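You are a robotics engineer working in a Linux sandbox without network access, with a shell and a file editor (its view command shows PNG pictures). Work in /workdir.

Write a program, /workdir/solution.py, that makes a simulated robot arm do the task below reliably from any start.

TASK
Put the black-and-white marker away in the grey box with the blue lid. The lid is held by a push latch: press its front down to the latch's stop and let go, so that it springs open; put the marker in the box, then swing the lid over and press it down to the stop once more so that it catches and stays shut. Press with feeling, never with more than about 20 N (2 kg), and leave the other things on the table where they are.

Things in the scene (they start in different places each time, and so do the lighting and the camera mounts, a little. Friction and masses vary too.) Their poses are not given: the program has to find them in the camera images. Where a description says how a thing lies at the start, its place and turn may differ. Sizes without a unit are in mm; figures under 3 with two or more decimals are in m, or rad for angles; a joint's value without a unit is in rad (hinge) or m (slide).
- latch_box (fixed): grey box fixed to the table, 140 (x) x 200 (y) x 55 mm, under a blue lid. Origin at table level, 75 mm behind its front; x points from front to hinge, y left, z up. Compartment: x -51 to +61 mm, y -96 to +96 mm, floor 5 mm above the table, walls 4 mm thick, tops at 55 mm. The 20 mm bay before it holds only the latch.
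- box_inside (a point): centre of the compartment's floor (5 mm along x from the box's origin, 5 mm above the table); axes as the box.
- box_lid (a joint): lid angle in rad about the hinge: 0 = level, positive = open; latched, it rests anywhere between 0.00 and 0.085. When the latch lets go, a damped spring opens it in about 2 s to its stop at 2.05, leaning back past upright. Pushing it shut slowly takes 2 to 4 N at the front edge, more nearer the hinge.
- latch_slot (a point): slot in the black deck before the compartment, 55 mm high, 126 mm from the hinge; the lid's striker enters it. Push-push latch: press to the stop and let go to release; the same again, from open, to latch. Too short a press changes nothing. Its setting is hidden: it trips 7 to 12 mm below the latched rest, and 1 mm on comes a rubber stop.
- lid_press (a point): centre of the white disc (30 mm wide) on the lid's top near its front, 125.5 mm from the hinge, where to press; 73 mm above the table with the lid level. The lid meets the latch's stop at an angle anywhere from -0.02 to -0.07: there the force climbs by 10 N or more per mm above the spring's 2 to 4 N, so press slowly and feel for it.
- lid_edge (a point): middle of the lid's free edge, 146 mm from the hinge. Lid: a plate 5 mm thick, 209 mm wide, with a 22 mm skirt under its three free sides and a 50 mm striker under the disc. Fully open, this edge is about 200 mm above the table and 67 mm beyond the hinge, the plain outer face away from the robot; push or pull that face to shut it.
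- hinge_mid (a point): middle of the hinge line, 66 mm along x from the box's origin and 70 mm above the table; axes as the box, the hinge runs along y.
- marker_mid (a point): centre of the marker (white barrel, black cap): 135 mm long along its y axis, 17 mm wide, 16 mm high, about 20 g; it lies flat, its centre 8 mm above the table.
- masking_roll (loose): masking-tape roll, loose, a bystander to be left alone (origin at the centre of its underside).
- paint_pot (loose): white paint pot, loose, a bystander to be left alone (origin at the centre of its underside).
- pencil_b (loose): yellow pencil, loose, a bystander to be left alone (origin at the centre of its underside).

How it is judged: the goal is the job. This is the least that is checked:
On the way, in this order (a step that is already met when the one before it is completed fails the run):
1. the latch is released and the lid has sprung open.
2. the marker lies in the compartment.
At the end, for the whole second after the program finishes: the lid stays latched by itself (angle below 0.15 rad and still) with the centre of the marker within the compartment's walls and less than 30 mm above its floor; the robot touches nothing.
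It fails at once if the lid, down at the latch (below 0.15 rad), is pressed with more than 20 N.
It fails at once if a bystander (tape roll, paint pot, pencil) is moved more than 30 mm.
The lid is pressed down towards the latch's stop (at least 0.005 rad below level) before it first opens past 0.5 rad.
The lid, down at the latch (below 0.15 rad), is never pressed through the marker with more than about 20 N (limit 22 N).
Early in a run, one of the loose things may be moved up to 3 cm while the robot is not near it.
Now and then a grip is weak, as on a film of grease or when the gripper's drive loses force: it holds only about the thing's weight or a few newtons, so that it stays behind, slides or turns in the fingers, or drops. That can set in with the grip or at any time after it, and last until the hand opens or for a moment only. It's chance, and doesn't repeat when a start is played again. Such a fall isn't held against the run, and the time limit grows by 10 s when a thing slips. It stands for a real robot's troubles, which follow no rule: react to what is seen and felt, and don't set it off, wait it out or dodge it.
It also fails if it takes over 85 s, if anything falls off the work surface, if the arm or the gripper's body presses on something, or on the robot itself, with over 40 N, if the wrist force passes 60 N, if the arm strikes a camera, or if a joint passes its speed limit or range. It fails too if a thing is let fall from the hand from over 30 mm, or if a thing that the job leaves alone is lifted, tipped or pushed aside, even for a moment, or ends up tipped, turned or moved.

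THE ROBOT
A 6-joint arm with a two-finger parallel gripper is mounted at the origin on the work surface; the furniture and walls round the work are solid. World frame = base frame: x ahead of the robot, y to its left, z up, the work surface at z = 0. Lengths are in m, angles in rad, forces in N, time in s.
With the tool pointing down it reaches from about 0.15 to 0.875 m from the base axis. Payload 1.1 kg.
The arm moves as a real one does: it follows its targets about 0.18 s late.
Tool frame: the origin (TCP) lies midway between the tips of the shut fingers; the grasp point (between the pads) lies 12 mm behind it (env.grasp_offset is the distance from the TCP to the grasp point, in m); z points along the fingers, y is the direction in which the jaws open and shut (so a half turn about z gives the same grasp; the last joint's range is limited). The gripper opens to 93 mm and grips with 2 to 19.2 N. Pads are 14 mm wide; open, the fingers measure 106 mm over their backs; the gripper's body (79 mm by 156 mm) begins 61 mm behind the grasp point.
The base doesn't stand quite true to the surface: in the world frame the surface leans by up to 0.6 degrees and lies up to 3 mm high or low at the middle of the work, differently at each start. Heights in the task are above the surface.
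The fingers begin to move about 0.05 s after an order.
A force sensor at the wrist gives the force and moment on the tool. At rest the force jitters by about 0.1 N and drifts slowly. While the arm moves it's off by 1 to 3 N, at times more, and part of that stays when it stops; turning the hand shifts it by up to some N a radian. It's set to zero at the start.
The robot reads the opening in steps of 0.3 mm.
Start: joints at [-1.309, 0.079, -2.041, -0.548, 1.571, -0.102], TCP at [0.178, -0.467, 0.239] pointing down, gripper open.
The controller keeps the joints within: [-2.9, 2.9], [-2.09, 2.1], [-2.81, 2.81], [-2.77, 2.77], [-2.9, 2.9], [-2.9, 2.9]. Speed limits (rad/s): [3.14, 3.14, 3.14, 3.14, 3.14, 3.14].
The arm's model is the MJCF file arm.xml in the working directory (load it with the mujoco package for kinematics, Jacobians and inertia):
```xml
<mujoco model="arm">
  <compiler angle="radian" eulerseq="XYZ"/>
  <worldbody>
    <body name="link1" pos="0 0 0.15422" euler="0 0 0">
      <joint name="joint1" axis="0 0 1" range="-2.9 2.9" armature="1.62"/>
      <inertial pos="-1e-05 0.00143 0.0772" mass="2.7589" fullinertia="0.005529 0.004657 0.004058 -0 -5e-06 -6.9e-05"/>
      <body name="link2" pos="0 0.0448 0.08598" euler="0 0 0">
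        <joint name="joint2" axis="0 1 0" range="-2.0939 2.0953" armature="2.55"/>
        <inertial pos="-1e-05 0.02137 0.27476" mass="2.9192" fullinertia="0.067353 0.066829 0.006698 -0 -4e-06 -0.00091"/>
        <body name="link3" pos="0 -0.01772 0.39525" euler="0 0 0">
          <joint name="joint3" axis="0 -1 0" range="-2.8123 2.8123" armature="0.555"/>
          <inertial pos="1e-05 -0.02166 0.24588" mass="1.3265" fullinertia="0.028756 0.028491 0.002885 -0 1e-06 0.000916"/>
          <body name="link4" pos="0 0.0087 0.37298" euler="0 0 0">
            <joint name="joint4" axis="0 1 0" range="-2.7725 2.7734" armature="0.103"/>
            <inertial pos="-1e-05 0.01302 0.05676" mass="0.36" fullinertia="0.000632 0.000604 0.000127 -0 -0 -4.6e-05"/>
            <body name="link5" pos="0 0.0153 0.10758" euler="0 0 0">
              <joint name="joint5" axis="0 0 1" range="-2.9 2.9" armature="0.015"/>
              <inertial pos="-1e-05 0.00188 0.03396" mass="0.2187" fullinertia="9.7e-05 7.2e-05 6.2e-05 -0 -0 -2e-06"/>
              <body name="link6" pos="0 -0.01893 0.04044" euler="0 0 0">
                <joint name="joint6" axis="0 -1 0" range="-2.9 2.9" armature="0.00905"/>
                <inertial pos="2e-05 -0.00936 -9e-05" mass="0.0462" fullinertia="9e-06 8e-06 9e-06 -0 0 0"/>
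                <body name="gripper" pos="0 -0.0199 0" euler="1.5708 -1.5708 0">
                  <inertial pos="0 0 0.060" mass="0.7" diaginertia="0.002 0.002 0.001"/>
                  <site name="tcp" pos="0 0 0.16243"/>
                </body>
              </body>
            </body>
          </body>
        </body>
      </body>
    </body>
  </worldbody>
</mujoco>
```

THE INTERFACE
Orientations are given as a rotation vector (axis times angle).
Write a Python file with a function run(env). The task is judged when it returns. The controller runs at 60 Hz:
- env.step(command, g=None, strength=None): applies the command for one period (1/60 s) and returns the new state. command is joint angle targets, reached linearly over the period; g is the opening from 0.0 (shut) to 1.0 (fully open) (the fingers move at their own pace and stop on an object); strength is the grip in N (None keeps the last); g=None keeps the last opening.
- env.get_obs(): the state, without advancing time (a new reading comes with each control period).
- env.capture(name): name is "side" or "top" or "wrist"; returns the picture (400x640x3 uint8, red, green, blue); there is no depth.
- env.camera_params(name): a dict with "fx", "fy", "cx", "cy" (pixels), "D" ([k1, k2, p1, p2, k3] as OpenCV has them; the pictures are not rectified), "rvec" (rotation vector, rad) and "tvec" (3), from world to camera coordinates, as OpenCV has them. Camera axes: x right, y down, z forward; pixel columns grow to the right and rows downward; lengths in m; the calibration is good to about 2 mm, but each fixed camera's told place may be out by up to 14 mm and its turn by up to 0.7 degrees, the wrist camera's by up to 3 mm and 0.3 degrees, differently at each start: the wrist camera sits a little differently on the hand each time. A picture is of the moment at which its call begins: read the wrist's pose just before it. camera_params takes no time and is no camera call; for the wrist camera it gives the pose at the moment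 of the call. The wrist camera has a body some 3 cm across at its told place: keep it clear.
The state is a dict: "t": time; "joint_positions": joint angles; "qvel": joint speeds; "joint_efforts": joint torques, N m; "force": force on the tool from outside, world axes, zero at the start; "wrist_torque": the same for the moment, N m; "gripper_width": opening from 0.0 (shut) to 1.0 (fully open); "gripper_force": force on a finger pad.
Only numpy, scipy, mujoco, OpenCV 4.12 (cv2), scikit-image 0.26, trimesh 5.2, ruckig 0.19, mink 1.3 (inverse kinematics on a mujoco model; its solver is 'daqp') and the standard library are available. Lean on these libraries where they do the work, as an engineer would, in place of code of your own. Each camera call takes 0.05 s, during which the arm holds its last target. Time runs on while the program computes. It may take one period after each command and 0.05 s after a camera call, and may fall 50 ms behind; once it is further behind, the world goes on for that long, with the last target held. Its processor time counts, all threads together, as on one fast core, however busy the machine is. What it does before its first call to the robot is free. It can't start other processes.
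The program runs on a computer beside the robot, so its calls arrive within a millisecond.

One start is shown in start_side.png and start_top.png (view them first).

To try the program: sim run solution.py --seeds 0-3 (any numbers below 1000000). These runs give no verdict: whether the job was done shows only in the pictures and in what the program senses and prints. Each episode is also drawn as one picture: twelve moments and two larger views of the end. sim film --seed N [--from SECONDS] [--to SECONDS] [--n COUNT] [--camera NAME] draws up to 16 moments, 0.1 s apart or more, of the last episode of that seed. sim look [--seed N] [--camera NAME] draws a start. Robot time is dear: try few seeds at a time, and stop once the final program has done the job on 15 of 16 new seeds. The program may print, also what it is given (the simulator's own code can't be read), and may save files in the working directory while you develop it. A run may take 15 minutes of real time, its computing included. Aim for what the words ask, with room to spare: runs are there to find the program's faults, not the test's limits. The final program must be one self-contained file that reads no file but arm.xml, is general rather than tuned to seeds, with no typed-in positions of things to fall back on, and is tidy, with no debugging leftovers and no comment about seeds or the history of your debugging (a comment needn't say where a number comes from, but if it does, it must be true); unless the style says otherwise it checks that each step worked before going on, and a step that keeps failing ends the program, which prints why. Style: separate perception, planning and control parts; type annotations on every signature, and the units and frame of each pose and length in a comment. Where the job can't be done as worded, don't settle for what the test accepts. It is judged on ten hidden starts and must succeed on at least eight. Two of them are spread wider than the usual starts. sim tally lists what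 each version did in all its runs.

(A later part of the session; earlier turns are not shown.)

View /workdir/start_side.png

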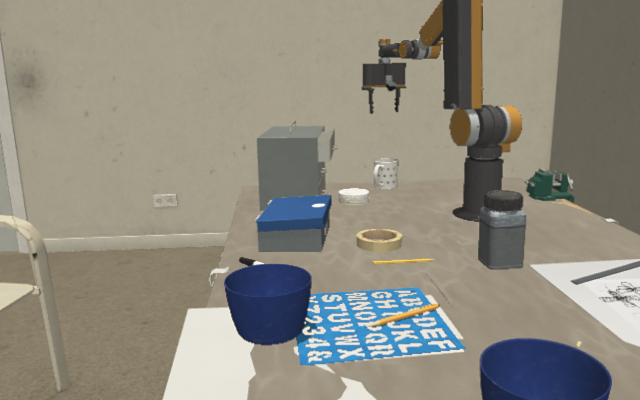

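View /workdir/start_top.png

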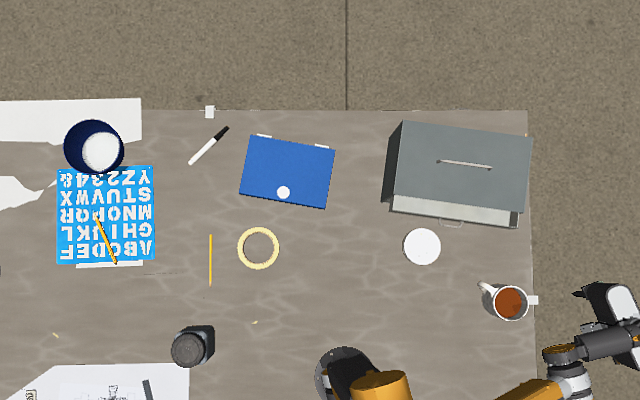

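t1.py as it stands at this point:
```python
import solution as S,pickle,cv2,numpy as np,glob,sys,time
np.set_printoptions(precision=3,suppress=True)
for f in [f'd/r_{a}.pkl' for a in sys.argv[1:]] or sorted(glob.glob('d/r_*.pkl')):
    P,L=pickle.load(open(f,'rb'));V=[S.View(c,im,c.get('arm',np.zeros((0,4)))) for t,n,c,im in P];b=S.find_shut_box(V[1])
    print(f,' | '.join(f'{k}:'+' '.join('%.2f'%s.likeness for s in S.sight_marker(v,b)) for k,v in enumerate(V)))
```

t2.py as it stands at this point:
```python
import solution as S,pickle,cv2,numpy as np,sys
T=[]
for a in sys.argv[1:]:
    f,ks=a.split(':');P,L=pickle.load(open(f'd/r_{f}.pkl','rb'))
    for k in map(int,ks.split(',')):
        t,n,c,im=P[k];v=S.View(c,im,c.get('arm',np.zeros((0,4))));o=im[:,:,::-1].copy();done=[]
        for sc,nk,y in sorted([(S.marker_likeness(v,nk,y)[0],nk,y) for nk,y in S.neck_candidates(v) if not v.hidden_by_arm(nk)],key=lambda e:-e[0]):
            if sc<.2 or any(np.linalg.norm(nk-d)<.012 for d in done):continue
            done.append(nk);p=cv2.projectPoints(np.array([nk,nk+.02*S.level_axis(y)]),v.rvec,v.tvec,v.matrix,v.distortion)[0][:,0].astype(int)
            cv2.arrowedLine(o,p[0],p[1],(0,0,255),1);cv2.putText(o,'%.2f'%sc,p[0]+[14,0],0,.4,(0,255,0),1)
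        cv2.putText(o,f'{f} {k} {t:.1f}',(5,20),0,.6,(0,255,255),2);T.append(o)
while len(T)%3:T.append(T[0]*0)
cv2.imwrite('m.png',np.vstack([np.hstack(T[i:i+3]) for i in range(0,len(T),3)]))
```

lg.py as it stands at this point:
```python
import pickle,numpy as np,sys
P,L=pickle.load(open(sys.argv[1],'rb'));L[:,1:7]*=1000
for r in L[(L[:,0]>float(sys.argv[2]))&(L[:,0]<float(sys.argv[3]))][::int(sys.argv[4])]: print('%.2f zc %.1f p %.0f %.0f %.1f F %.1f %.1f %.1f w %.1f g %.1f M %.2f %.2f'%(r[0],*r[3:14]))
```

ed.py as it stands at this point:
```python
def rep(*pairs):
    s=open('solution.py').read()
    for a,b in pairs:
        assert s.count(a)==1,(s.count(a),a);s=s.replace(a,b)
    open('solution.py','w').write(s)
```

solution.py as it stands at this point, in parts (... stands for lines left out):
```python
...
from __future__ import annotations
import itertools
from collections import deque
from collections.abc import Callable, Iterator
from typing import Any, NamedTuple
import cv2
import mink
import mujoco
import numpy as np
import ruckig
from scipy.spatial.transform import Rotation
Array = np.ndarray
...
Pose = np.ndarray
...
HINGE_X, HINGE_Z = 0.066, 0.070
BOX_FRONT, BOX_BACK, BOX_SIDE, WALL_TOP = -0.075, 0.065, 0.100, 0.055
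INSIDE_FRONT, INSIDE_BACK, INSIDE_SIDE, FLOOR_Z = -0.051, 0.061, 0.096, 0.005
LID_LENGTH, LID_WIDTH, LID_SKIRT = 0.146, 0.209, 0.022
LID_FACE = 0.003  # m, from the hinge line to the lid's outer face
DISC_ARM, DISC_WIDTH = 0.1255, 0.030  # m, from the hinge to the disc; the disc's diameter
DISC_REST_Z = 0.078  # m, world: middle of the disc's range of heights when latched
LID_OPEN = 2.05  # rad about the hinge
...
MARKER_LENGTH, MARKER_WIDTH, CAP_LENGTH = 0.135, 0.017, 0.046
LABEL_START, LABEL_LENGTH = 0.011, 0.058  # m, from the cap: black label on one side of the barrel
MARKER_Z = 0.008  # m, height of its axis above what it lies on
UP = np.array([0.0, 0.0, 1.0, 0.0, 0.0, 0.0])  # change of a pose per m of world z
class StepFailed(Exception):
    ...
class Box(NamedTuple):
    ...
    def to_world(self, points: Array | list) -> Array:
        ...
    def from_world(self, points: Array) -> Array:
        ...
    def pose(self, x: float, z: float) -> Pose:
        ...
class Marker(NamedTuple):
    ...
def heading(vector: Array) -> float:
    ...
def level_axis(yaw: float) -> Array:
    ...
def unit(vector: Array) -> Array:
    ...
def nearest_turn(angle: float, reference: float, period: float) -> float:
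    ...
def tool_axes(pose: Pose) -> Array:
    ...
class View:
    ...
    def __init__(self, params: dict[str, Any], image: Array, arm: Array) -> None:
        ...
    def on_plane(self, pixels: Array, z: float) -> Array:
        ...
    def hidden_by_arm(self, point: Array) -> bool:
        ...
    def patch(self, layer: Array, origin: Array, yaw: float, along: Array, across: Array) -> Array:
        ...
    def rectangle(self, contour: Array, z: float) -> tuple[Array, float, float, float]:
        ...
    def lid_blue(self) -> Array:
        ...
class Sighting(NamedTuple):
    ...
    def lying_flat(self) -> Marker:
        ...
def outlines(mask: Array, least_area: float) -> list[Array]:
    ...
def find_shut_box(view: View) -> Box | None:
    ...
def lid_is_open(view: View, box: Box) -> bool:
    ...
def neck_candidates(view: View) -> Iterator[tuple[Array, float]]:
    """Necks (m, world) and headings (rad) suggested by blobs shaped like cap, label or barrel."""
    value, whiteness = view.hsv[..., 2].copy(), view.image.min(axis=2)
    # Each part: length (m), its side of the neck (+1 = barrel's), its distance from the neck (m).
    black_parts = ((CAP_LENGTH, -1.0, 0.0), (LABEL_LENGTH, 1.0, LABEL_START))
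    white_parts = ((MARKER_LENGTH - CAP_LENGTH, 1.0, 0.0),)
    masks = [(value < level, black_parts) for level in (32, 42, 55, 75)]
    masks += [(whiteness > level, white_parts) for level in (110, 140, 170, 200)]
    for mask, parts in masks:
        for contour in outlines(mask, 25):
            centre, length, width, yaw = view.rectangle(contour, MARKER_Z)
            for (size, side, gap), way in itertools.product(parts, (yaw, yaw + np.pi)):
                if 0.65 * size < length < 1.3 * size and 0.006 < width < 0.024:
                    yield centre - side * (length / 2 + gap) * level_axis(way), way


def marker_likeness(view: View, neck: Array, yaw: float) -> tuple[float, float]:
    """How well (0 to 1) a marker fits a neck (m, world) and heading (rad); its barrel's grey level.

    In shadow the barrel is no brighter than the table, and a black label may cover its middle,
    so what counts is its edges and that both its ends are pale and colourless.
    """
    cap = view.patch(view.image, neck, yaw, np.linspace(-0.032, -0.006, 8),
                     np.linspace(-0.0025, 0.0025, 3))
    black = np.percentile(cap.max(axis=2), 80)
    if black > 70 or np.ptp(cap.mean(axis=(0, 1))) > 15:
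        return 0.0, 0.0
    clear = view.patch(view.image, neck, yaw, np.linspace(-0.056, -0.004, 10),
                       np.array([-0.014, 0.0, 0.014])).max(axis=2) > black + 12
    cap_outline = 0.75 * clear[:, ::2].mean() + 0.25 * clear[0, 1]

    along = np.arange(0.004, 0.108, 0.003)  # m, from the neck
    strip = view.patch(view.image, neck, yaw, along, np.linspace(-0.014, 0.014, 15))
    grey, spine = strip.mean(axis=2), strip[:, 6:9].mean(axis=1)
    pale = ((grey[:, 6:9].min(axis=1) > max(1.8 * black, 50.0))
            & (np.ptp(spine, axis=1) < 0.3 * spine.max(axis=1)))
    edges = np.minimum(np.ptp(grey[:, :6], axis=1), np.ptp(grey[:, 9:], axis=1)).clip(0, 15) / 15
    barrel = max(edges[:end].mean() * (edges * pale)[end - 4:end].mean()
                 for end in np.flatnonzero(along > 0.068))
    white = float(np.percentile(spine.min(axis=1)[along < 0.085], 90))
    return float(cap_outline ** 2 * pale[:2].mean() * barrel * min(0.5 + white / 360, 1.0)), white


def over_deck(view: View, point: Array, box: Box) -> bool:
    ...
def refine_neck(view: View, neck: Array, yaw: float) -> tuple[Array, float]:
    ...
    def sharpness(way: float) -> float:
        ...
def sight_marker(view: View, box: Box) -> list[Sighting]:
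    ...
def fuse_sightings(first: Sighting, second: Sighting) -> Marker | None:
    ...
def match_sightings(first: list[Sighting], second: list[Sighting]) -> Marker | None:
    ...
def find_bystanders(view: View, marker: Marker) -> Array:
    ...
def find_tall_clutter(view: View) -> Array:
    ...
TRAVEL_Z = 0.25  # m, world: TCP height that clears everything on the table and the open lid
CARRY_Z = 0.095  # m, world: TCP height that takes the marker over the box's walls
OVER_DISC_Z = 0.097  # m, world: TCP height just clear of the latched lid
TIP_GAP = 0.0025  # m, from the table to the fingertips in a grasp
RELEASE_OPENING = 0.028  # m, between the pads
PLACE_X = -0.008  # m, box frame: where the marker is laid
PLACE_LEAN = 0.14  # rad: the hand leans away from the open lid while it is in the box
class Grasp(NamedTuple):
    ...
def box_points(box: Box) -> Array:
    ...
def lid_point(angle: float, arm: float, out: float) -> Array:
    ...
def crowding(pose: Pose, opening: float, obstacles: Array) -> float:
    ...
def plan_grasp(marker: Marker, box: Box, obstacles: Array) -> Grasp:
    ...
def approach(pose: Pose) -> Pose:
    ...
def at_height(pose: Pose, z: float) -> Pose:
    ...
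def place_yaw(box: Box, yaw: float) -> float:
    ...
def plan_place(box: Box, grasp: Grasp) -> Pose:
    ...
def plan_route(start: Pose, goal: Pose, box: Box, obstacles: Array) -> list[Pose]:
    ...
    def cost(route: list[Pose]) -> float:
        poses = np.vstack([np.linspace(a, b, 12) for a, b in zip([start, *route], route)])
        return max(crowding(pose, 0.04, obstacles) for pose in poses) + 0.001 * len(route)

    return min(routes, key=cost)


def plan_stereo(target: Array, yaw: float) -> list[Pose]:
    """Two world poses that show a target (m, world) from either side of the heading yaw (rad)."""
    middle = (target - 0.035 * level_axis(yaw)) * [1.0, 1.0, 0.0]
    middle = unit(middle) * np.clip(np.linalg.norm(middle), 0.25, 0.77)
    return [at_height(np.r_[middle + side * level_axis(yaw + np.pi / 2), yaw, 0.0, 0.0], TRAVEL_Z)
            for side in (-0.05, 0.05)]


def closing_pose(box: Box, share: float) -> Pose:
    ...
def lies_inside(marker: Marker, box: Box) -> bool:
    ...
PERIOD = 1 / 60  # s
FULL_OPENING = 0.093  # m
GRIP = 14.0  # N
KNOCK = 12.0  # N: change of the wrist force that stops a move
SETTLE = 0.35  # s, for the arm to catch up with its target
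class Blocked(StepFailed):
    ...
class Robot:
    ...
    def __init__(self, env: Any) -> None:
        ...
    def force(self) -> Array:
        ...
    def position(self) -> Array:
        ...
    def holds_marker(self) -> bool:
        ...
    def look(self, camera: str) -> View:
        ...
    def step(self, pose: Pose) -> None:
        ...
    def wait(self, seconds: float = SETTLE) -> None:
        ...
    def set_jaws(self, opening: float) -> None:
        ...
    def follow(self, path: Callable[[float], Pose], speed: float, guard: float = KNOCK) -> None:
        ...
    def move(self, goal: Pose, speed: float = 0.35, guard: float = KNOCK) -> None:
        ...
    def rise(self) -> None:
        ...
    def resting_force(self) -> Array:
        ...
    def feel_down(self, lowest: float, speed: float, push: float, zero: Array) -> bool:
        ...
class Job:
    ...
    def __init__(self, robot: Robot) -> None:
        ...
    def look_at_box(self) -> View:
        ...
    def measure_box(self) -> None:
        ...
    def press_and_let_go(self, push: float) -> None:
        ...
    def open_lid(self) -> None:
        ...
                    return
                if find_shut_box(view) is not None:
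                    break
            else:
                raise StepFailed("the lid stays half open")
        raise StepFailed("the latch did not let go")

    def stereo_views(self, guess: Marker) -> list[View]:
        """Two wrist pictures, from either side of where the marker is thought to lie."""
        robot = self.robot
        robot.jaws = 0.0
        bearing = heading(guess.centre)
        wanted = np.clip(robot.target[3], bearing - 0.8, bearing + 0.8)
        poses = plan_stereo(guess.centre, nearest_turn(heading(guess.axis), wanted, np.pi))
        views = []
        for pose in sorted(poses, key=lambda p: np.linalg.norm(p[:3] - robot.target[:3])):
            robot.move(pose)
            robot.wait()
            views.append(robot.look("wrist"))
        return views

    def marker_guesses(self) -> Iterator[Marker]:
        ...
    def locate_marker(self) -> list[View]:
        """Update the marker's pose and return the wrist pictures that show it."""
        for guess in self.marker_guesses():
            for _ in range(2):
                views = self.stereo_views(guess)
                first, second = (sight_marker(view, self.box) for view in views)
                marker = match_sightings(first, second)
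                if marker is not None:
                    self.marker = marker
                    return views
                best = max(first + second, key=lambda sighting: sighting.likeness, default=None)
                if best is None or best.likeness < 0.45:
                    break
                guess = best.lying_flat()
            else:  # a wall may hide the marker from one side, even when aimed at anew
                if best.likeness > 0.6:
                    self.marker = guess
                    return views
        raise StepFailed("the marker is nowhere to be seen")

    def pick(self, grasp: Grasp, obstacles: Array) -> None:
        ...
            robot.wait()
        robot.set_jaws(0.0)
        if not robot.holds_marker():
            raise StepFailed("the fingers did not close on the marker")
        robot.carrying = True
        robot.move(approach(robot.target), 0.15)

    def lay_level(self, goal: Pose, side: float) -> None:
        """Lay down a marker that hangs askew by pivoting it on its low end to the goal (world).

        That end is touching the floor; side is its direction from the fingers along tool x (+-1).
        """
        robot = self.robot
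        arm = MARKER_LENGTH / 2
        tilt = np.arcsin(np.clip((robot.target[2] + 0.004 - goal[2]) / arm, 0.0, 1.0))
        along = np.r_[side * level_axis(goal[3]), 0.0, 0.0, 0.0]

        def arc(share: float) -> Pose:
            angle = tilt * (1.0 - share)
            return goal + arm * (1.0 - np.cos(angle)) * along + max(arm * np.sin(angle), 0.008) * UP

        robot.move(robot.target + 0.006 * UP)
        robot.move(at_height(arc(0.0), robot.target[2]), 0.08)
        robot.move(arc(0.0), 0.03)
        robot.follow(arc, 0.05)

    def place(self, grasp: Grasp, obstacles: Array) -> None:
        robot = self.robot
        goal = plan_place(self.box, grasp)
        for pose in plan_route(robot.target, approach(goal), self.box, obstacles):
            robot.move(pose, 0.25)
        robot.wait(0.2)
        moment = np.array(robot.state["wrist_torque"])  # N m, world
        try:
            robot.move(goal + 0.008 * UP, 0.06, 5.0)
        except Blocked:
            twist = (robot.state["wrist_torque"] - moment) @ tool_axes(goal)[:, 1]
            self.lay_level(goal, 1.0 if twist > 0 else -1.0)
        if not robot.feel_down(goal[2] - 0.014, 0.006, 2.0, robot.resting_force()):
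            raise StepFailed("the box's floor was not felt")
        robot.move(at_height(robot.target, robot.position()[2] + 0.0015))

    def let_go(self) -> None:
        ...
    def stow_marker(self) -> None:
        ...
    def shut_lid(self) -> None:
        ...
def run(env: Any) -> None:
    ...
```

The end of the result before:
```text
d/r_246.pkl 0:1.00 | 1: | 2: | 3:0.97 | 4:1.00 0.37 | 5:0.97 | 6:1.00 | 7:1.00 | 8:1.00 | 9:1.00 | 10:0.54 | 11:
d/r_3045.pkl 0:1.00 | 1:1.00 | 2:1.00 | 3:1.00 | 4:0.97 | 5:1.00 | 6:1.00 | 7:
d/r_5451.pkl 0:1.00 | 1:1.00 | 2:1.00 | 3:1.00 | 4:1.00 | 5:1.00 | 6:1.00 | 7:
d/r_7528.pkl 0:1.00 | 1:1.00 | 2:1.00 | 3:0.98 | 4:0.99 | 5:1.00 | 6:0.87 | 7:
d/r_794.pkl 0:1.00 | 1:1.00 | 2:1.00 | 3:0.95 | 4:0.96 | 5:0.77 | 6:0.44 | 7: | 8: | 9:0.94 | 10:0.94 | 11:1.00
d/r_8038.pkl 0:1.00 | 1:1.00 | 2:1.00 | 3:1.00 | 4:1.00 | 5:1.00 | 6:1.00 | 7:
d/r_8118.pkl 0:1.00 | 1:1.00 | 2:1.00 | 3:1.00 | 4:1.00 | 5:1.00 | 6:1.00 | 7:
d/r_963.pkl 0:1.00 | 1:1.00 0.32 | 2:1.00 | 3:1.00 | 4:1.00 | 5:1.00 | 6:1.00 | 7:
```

```bash
cd /workdir; cat > mk.sh <<'E'
cat solution.py tail.txt > dbg.py
(cat dbg.py; sed 's/COND/b[1]<.15 and b[2]>.07/' drop.txt) > dropB.py
(cat dbg.py; sed 's/COND/b[1]<.125 and b[2]>.07/' drop.txt) > dropC.py
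(cat dbg.py; cat askew.txt) > askew.py
E
cat > askew.txt <<'E'
_n=[0];_pg=plan_grasp
def plan_grasp(m,b,o):
    g=_pg(m,b,o);_n[0]+=1
    if _n[0]==1: g.pose[:3]+=.04*m.axis
    return g
def _hook(s,g,st): return g,(2. if _n[0]==1 and _R[0].state['t']<40 and g<.1 and _R[0].target[2]<.1 else st)
E
sh mk.sh; sim run dropB.py --seeds 10; sim run dropC.py --seeds 11; sim run askew.py --seeds 9
```

```text
seed 10: ran (61.69 s, 0.44 s of it while the program computed)
  peaks (forces smoothed over 0.04 s; joint_speed as a share of its limit): {'wrist_N': 13.04, 'joint_speed': 0.51}
  printed:
    3.9-11.9 press_and_let_go  pk 11.7
    15.8-15.8 fuse_sightings (array([0.455, 0.261, 0.008]), array([-0.888,  0.46 ,  0.   ]), True, 'box', array([-0.071,  0.178,  0.008])) 
    15.8-15.8 plan_grasp (array([ 0.455,  0.261,  0.003, -0.478,  0.   ,  0.   ]), 0.04, -0.0) 
    15.8-22.1 pick  pk 13.6
    DROP 22.6917 [-0.062  0.148  0.095]
    At 23.0 s the marker slipped out of the fingers.
    26.6-26.6 fuse_sightings None 
    29.4-29.4 fuse_sightings (array([0.498, 0.24 , 0.008]), array([-0.842,  0.54 ,  0.   ]), True, 'box', array([-0.025,  0.165,  0.008])) 
    29.4-29.4 plan_grasp (array([ 0.498,  0.24 ,  0.003, -0.571,  0.   ,  0.   ]), 0.04, -0.0) 
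    29.4-35.7 pick  pk 11.1
    35.7-40.8 place  pk 6.4
    45.1-45.1 fuse_sightings (array([0.486, 0.074, 0.008]), array([0.182, 0.983, 0.   ]), True, 'box', array([-0.006, -0.   ,  0.008])) 
    51.1-59.2 press_and_let_go  pk 12.5
    45.1-60.3 shut_lid  pk 12.5
    Done: the marker is in the box and the lid is latched.
    d/r_794.pkl Box(origin=array([0.492, 0.072, 0.   ]), yaw=np.float64(-0.1865629564755391))
seed 10 drawn, picture: /workdir/pics/film_12_10.png
1 run
seed 11: ran (67.38 s, 0.41 s of it while the program computed)
  peaks (forces smoothed over 0.04 s; joint_speed as a share of its limit): {'wrist_N': 13.08, 'joint_speed': 0.67}
  printed:
    4.0-15.0 press_and_let_go  pk 10.0
    19.1-19.1 fuse_sightings (array([0.449, 0.346, 0.008]), array([-0.182,  0.983,  0.   ]), True, 'box', array([-0.169,  0.223,  0.008])) 
    19.1-19.1 plan_grasp (array([ 0.449,  0.346,  0.003, -1.388,  0.   ,  0.   ]), 0.04, -0.0) 
    19.1-26.3 pick  pk 11.4
    DROP 27.1917 [-0.102  0.123  0.095]
    At 27.5 s the marker slipped out of the fingers.
    31.1-31.1 fuse_sightings (array([0.456, 0.206, 0.008]), array([0.106, 0.994, 0.   ]), True, 'box', array([-0.128,  0.089,  0.008])) 
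    31.1-31.1 plan_grasp (array([ 0.456,  0.206,  0.003, -1.677,  0.   ,  0.   ]), 0.04, -0.0) 
    31.1-38.3 pick  pk 13.7
    38.3-43.6 place  pk 6.0
    47.9-47.9 fuse_sightings (array([0.547, 0.09 , 0.008]), array([0.242, 0.97 , 0.   ]), True, 'box', array([-0.012, -0.001,  0.008])) 
    53.9-64.8 press_and_let_go  pk 11.0
    47.9-66.0 shut_lid  pk 11.0
    Done: the marker is in the box and the lid is latched.
    d/r_1130.pkl Box(origin=array([0.559, 0.088, 0.   ]), yaw=np.float64(-0.2423842776621994))
seed 11 drawn, picture: /workdir/pics/film_13_11.png
1 run
seed 9: ran (60.13 s, 0.53 s of it while the program computed)
  peaks (forces smoothed over 0.04 s; joint_speed as a share of its limit): {'wrist_N': 12.2, 'joint_speed': 0.65}
  printed:
    3.9-12.6 press_and_let_go  pk 11.7
    16.9-16.9 fuse_sightings (array([0.463, 0.381, 0.008]), array([ 0.315, -0.949,  0.   ]), True, 'box', array([-0.031,  0.324,  0.008])) 
    16.9-16.9 plan_grasp (array([ 0.463,  0.381,  0.003, -1.25 ,  0.   , -0.   ]), 0.04, -0.0) 
    16.9-23.9 pick  pk 9.3
    23.9-29.4 place  pk 5.4
    48.9-57.6 press_and_let_go  pk 12.4
    42.9-58.8 shut_lid  pk 12.4
    Done: the marker is in the box and the lid is latched.
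    d/r_8825.pkl Box(origin=array([0.525, 0.061, 0.   ]), yaw=np.float64(0.09618300056778928))
seed 9 drawn, picture: /workdir/pics/film_14_9.png
1 run
```

```bash
cd /workdir; python t1.py 794 8825; python t2.py 794:5,6,7 8825:5,6,7,8,9,-2; python lg.py d/r_8825.pkl 26 30 12; python lg.py d/r_1130.pkl 11.5 13.5 15
```

View /workdir/m.png

```text
d/r_794.pkl 0:1.00 | 1:1.00 | 2:1.00 | 3:0.95 | 4:0.95 | 5:0.54 | 6:0.69 | 7:0.63 | 8:0.97 | 9:1.00 | 10:1.00 | 11:
d/r_8825.pkl 0:1.00 0.47 | 1:0.93 | 2:0.41 | 3:1.00 0.49 | 4:1.00 0.41 | 5:0.36 | 6: | 7: | 8: | 9:0.36 | 10:1.00 | 11:0.86 | 12: | 13: | 14:0.86 | 15:
26.01 zc 80.7 p 505 59 90.3 F -0.1 0.2 -0.0 w 13.8 g 2.0 M -0.02 0.07
26.21 zc 68.8 p 507 59 78.2 F 0.0 -0.4 -0.2 w 13.8 g 2.0 M -0.01 0.08
26.41 zc 56.9 p 509 59 66.7 F -0.0 -0.3 -0.8 w 13.8 g 2.0 M -0.01 0.07
26.61 zc 45.1 p 511 59 55.0 F -0.2 -0.3 -0.2 w 13.8 g 2.0 M -0.01 0.06
26.81 zc 33.2 p 513 59 43.7 F -0.2 -5.3 1.1 w 13.8 g 2.0 M -0.68 -0.00
27.01 zc 21.4 p 515 59 31.4 F 0.2 -4.5 1.0 w 14.1 g 2.0 M -0.71 -0.01
27.21 zc 15.5 p 516 59 19.7 F 0.3 -4.4 -0.3 w 14.1 g 2.0 M -0.69 -0.00
27.41 zc 15.5 p 517 60 15.9 F 0.5 -4.8 -0.0 w 14.1 g 2.0 M -0.79 -0.01
27.61 zc 15.5 p 517 60 15.8 F 0.4 -4.9 0.1 w 14.1 g 2.1 M -0.82 -0.01
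27.81 zc 14.3 p 517 60 15.3 F 0.5 -4.8 -0.0 w 14.1 g 2.0 M -0.81 -0.01
28.01 zc 13.1 p 517 60 14.1 F 0.0 -4.8 -0.2 w 14.1 g 2.0 M -0.77 -0.01
28.21 zc 11.9 p 517 60 12.9 F 0.1 -4.3 -0.0 w 14.1 g 2.0 M -0.68 -0.01
28.41 zc 10.7 p 517 60 11.7 F 0.4 -3.8 0.2 w 14.1 g 2.0 M -0.63 -0.02
28.61 zc 9.5 p 517 60 10.5 F 0.3 -3.4 -0.3 w 14.1 g 2.0 M -0.56 -0.00
28.81 zc 8.3 p 517 60 9.3 F 0.2 -3.8 -0.0 w 14.1 g 2.0 M -0.55 -0.01
29.01 zc 7.1 p 517 61 8.1 F 0.1 -3.3 -0.2 w 14.1 g 2.0 M -0.51 0.00
29.21 zc 6.3 p 517 61 7.5 F 0.1 -2.4 2.6 w 14.1 g 2.0 M -0.37 -0.04
29.41 zc 9.1 p 517 61 7.2 F 1.0 -2.3 1.7 w 13.8 g 14.1 M -0.34 -0.15
29.61 zc 9.1 p 517 61 8.0 F -0.1 -0.6 0.1 w 27.4 g 0.0 M 0.01 0.06
29.81 zc 9.3 p 517 61 8.8 F -0.4 -0.3 0.0 w 28.0 g 0.0 M -0.01 0.07
11.52 zc 64.9 p 502 103 65.4 F -1.8 -0.2 2.8 w 0.6 g 1.3 M 0.01 0.39
11.77 zc 64.3 p 502 103 64.8 F -1.6 -0.1 2.8 w 0.6 g 1.3 M 0.01 0.34
12.02 zc 63.6 p 502 103 64.1 F -1.2 -0.1 2.8 w 0.6 g 1.2 M 0.00 0.28
12.27 zc 63.0 p 502 103 63.5 F -1.1 -0.0 2.8 w 0.6 g 1.3 M -0.00 0.23
12.52 zc 62.4 p 502 103 62.9 F -0.8 -0.1 2.6 w 0.6 g 1.3 M -0.02 0.18
12.77 zc 61.8 p 502 103 62.5 F -2.2 -0.4 5.2 w 0.6 g 2.7 M -0.05 0.45
13.02 zc 61.4 p 502 103 62.2 F -4.6 -0.3 8.7 w 0.6 g 4.4 M -0.11 0.85
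13.27 zc 68.4 p 502 103 62.5 F 2.2 0.1 2.4 w 0.6 g 1.1 M 0.04 -0.40
```

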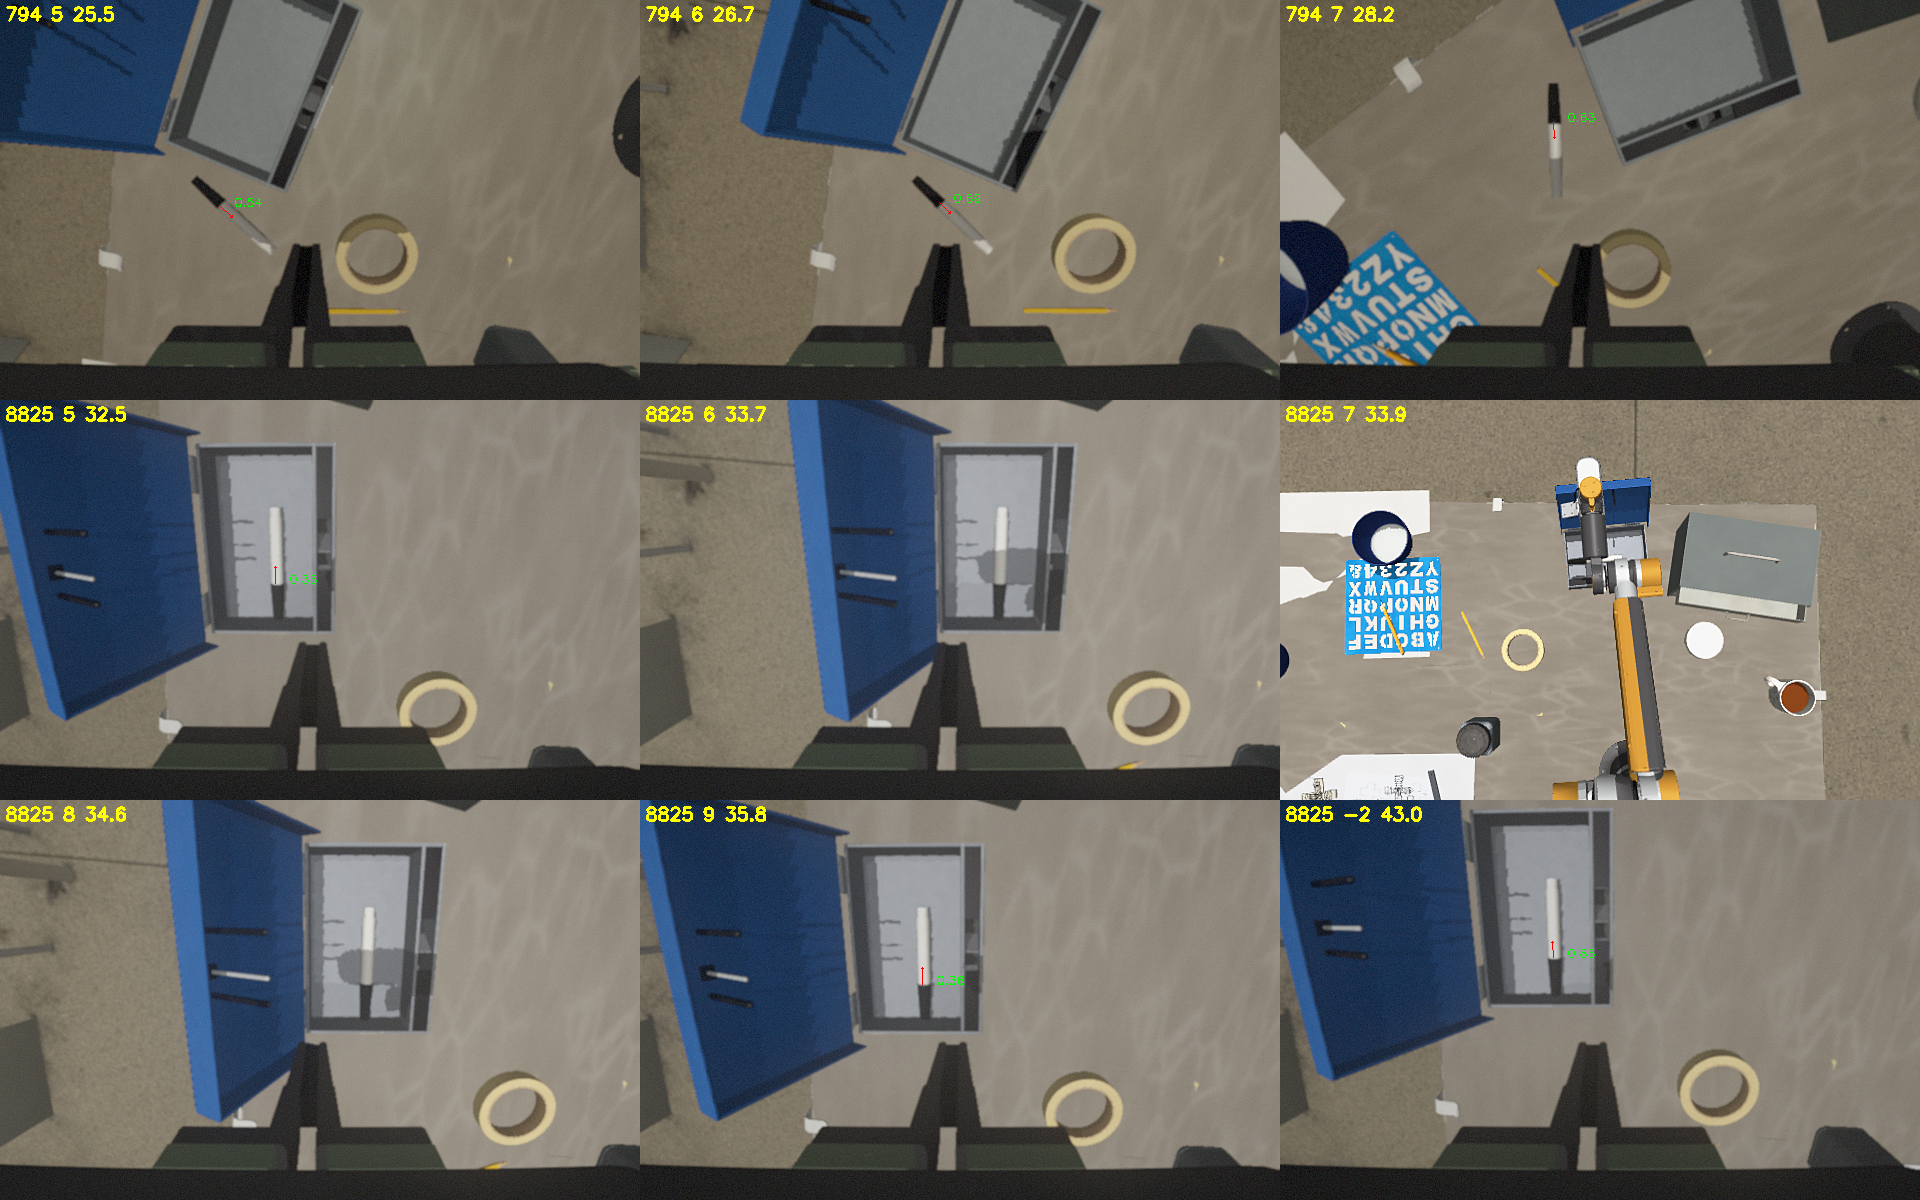

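```bash
cd /workdir; python - <<'E'
from ed import rep
s=open('solution.py').read()
def seg(a,b): return s[s.index(a):s.index(b)]
rep(("(32, 42, 55, 75)","(24, 32, 39, 45, 51, 58, 68, 85)"),
("value, whiteness = view.hsv[..., 2].copy(), view.image.min(axis=2)","value, whiteness = cv2.medianBlur(view.image.max(axis=2), 3), view.image.min(axis=2)"),
("black > 70 or","black > 80 or"),
('''np.linspace(-0.056, -0.004, 10),
                       np.array([-0.014, 0.0, 0.014])).max(axis=2) > black + 12
    cap_outline = 0.75 * clear[:, ::2].mean() + 0.25 * clear[0, 1]''','''np.r_[-0.056, np.linspace(-0.038, -0.004, 8)],
                       np.array([-0.014, 0.0, 0.014])).max(axis=2) > black + 10
    cap_outline = 0.85 * clear[1:, ::2].mean() + 0.15 * clear[0, 1]'''),
("max(1.8 * black, 50.0)","max(1.6 * black, black + 28)"),
(seg('    def lay_level','    def place('),'''    def ease_down(self, goal: Pose) -> None:
        """Go on down to a world pose, giving way along the marker to what holds it back.

        This lays down a marker that has slid or turned in the fingers.
        """
        robot = self.robot
        start, along = robot.target, np.r_[level_axis(goal[3]), 0.0, 0.0, 0.0]
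        depth = max(start[2] - goal[2], 0.001)  # m
        share, aside = 0.0, 0.0  # of the way down; m along tool x
        for _ in range(round(6.0 / PERIOD)):
            felt = robot.force() - zero
            share += 0.02 * PERIOD / depth * max(1.0 - np.linalg.norm(felt) / 8.0, -0.3)
            aside = np.clip(aside + 0.003 * PERIOD * (felt @ along[:3]), -0.06, 0.06)
            robot.step(start + min(share, 1.0) * (goal - start) + aside * along)
            if share >= 1.0:
                return
        raise StepFailed("the marker would not go down into the box")

'''.replace("goal: Pose) ->","goal: Pose, zero: Array) ->").replace("turned in the fingers.\n","turned in the fingers. zero is the force\n        (N, world) read in free air.\n")),
(seg("        robot.wait(0.2)\n        moment","        if not robot.feel_down(goal[2]"),'''        robot.wait(0.2)
        zero = robot.force()
        try:
            robot.move(goal + 0.008 * UP, 0.05, 5.0)
        except Blocked:
            self.ease_down(goal + 0.008 * UP, zero)
'''),
(seg("def plan_stereo","    middle = unit(middle)"),'''def plan_stereo(target: Array, yaw: float, lead: float) -> list[Pose]:
    """Two world poses that show a target (m, world) from either side of the heading yaw (rad).

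    The target lies `lead` (m) ahead of the fingers along tool x.
    """
    middle = (target - lead * level_axis(yaw)) * [1.0, 1.0, 0.0]
'''),
("def stereo_views(self, guess: Marker) -> list[View]:\n        \"\"\"Two wrist pictures, from either side of where the marker is thought to lie.","def stereo_views(self, guess: Marker, lead: float) -> list[View]:\n        \"\"\"Wrist pictures from either side of a guess, with it `lead` (m, tool x) ahead."),
("        poses = plan_stereo(guess.centre, nearest_turn(heading(guess.axis), wanted, np.pi))","        poses = plan_stereo(guess.centre, nearest_turn(heading(guess.axis), wanted, np.pi), lead)"),
("        for guess in self.marker_guesses():\n","        leads = itertools.cycle((0.035, 0.08, -0.01))  # m: each new look moves the hand's shadow\n        for guess in self.marker_guesses():\n"),
("self.stereo_views(guess)","self.stereo_views(guess, next(leads))"),
)
E
sed -i 's/lay_level/ease_down/' tail.txt
python t1.py
cat > t3.py <<'E'
import solution as S,pickle,cv2,numpy as np,glob
cv2.setNumThreads(1);rng=np.random.default_rng(0);n=bad=0
for f in sorted(glob.glob('d/r_*.pkl')):
    P,L=pickle.load(open(f,'rb'));mk=lambda k,im:S.View(P[k][2],im,P[k][2].get('arm',np.zeros((0,4))))
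    v=mk(1,P[1][3]);b=S.find_shut_box(v);print(f,np.percentile(v.patch(v.hsv,b.to_world([0,0,.078]),b.yaw,np.linspace(-.04,.05,30),np.linspace(-.09,.09,30)).reshape(-1,3),[1,99],axis=0).T.round().tolist())
    for k in (0,1,3,4,len(P)-3,len(P)-2,len(P)-1):
        ref=S.sight_marker(mk(k,P[k][3]),b)
        for gam,gain in((.8,1),(1.25,1),(1,.7),(1,1.3)):
            im=(255*(P[k][3]/255)**gam*gain*rng.uniform(.95,1.05,3)+rng.normal(0,2,(400,640,3))).clip(0,255).astype('uint8');v=mk(k,im);n+=1
            if k in(0,1,len(P)-1) and S.find_shut_box(v) is None: print('  box lost',k,gam,gain)
            if k not in(1,len(P)-1) and ref:
                s=S.sight_marker(v,b)
                if not s or np.linalg.norm(s[0].neck-ref[0].neck)>.004 or s[0].likeness<.5: print('  marker',k,gam,gain,[round(x.likeness,2) for x in s])
print(n)
E
python t3.py
```

```text
d/r_1130.pkl 0:1.00 | 1:1.00 | 2:1.00 | 3:1.00 | 4:1.00 | 5:1.00 | 6:1.00 | 7:1.00 | 8:1.00 | 9:
d/r_246.pkl 0:1.00 | 1: | 2: | 3:0.97 | 4:1.00 | 5:0.99 | 6:1.00 | 7:1.00 | 8:1.00 | 9:1.00 | 10:0.80 | 11:
d/r_3045.pkl 0:1.00 | 1:1.00 | 2:1.00 | 3:1.00 | 4:0.97 | 5:1.00 | 6:1.00 | 7:
d/r_5451.pkl 0:1.00 | 1:1.00 | 2:1.00 | 3:1.00 | 4:1.00 | 5:1.00 | 6:1.00 | 7:
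d/r_7528.pkl 0:1.00 | 1:1.00 | 2:1.00 | 3:0.98 | 4:0.99 | 5:1.00 | 6:0.92 | 7:
d/r_794.pkl 0:1.00 | 1:1.00 | 2:1.00 | 3:0.95 | 4:0.96 | 5:0.57 | 6:0.67 | 7:0.62 | 8:0.97 | 9:1.00 | 10:1.00 | 11:
d/r_8038.pkl 0:1.00 | 1:1.00 | 2:1.00 | 3:1.00 | 4:1.00 | 5:1.00 | 6:1.00 | 7:
d/r_8118.pkl 0:1.00 | 1:1.00 | 2:1.00 | 3:1.00 | 4:1.00 | 5:1.00 | 6:1.00 | 7:
d/r_8825.pkl 0:1.00 0.36 | 1:1.00 | 2:0.72 | 3:1.00 0.40 | 4:1.00 0.41 | 5:1.00 | 6:0.72 | 7: | 8:0.95 | 9:0.72 | 10:1.00 | 11:1.00 | 12:1.00 | 13:1.00 | 14:1.00 | 15:
d/r_963.pkl 0:1.00 | 1:1.00 0.42 | 2:1.00 0.47 | 3:1.00 | 4:1.00 | 5:1.00 | 6:1.00 | 7:0.42
d/r_1130.pkl [[106.0, 108.0], [160.0, 177.0], [145.0, 160.0]]
d/r_246.pkl [[105.0, 108.0], [158.0, 190.0], [80.0, 164.0]]
  marker 10 1 0.7 [0.42]
d/r_3045.pkl [[105.0, 108.0], [152.0, 175.0], [124.0, 214.0]]
d/r_5451.pkl [[106.0, 109.0], [161.0, 194.0], [71.0, 146.0]]
d/r_7528.pkl [[106.0, 108.0], [139.0, 162.0], [155.0, 162.0]]
  marker 4 0.8 1 []
  marker 4 1 1.3 []
  marker 5 0.8 1 []
  marker 5 1 1.3 []
  marker 6 0.8 1 []
d/r_794.pkl [[105.0, 108.0], [158.0, 188.0], [89.0, 155.0]]
d/r_8038.pkl [[105.0, 107.0], [159.0, 176.0], [155.0, 178.0]]
  marker 5 0.8 1 []
  marker 5 1 1.3 []
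  marker 6 0.8 1 []
  marker 6 1 1.3 []
d/r_8118.pkl [[106.0, 108.0], [163.0, 185.0], [132.0, 150.0]]
d/r_8825.pkl [[106.0, 108.0], [149.0, 171.0], [155.0, 175.0]]
  marker 13 0.8 1 []
  marker 13 1 1.3 []
  marker 14 0.8 1 []
d/r_963.pkl [[105.0, 109.0], [150.0, 188.0], [84.0, 179.0]]
280
```

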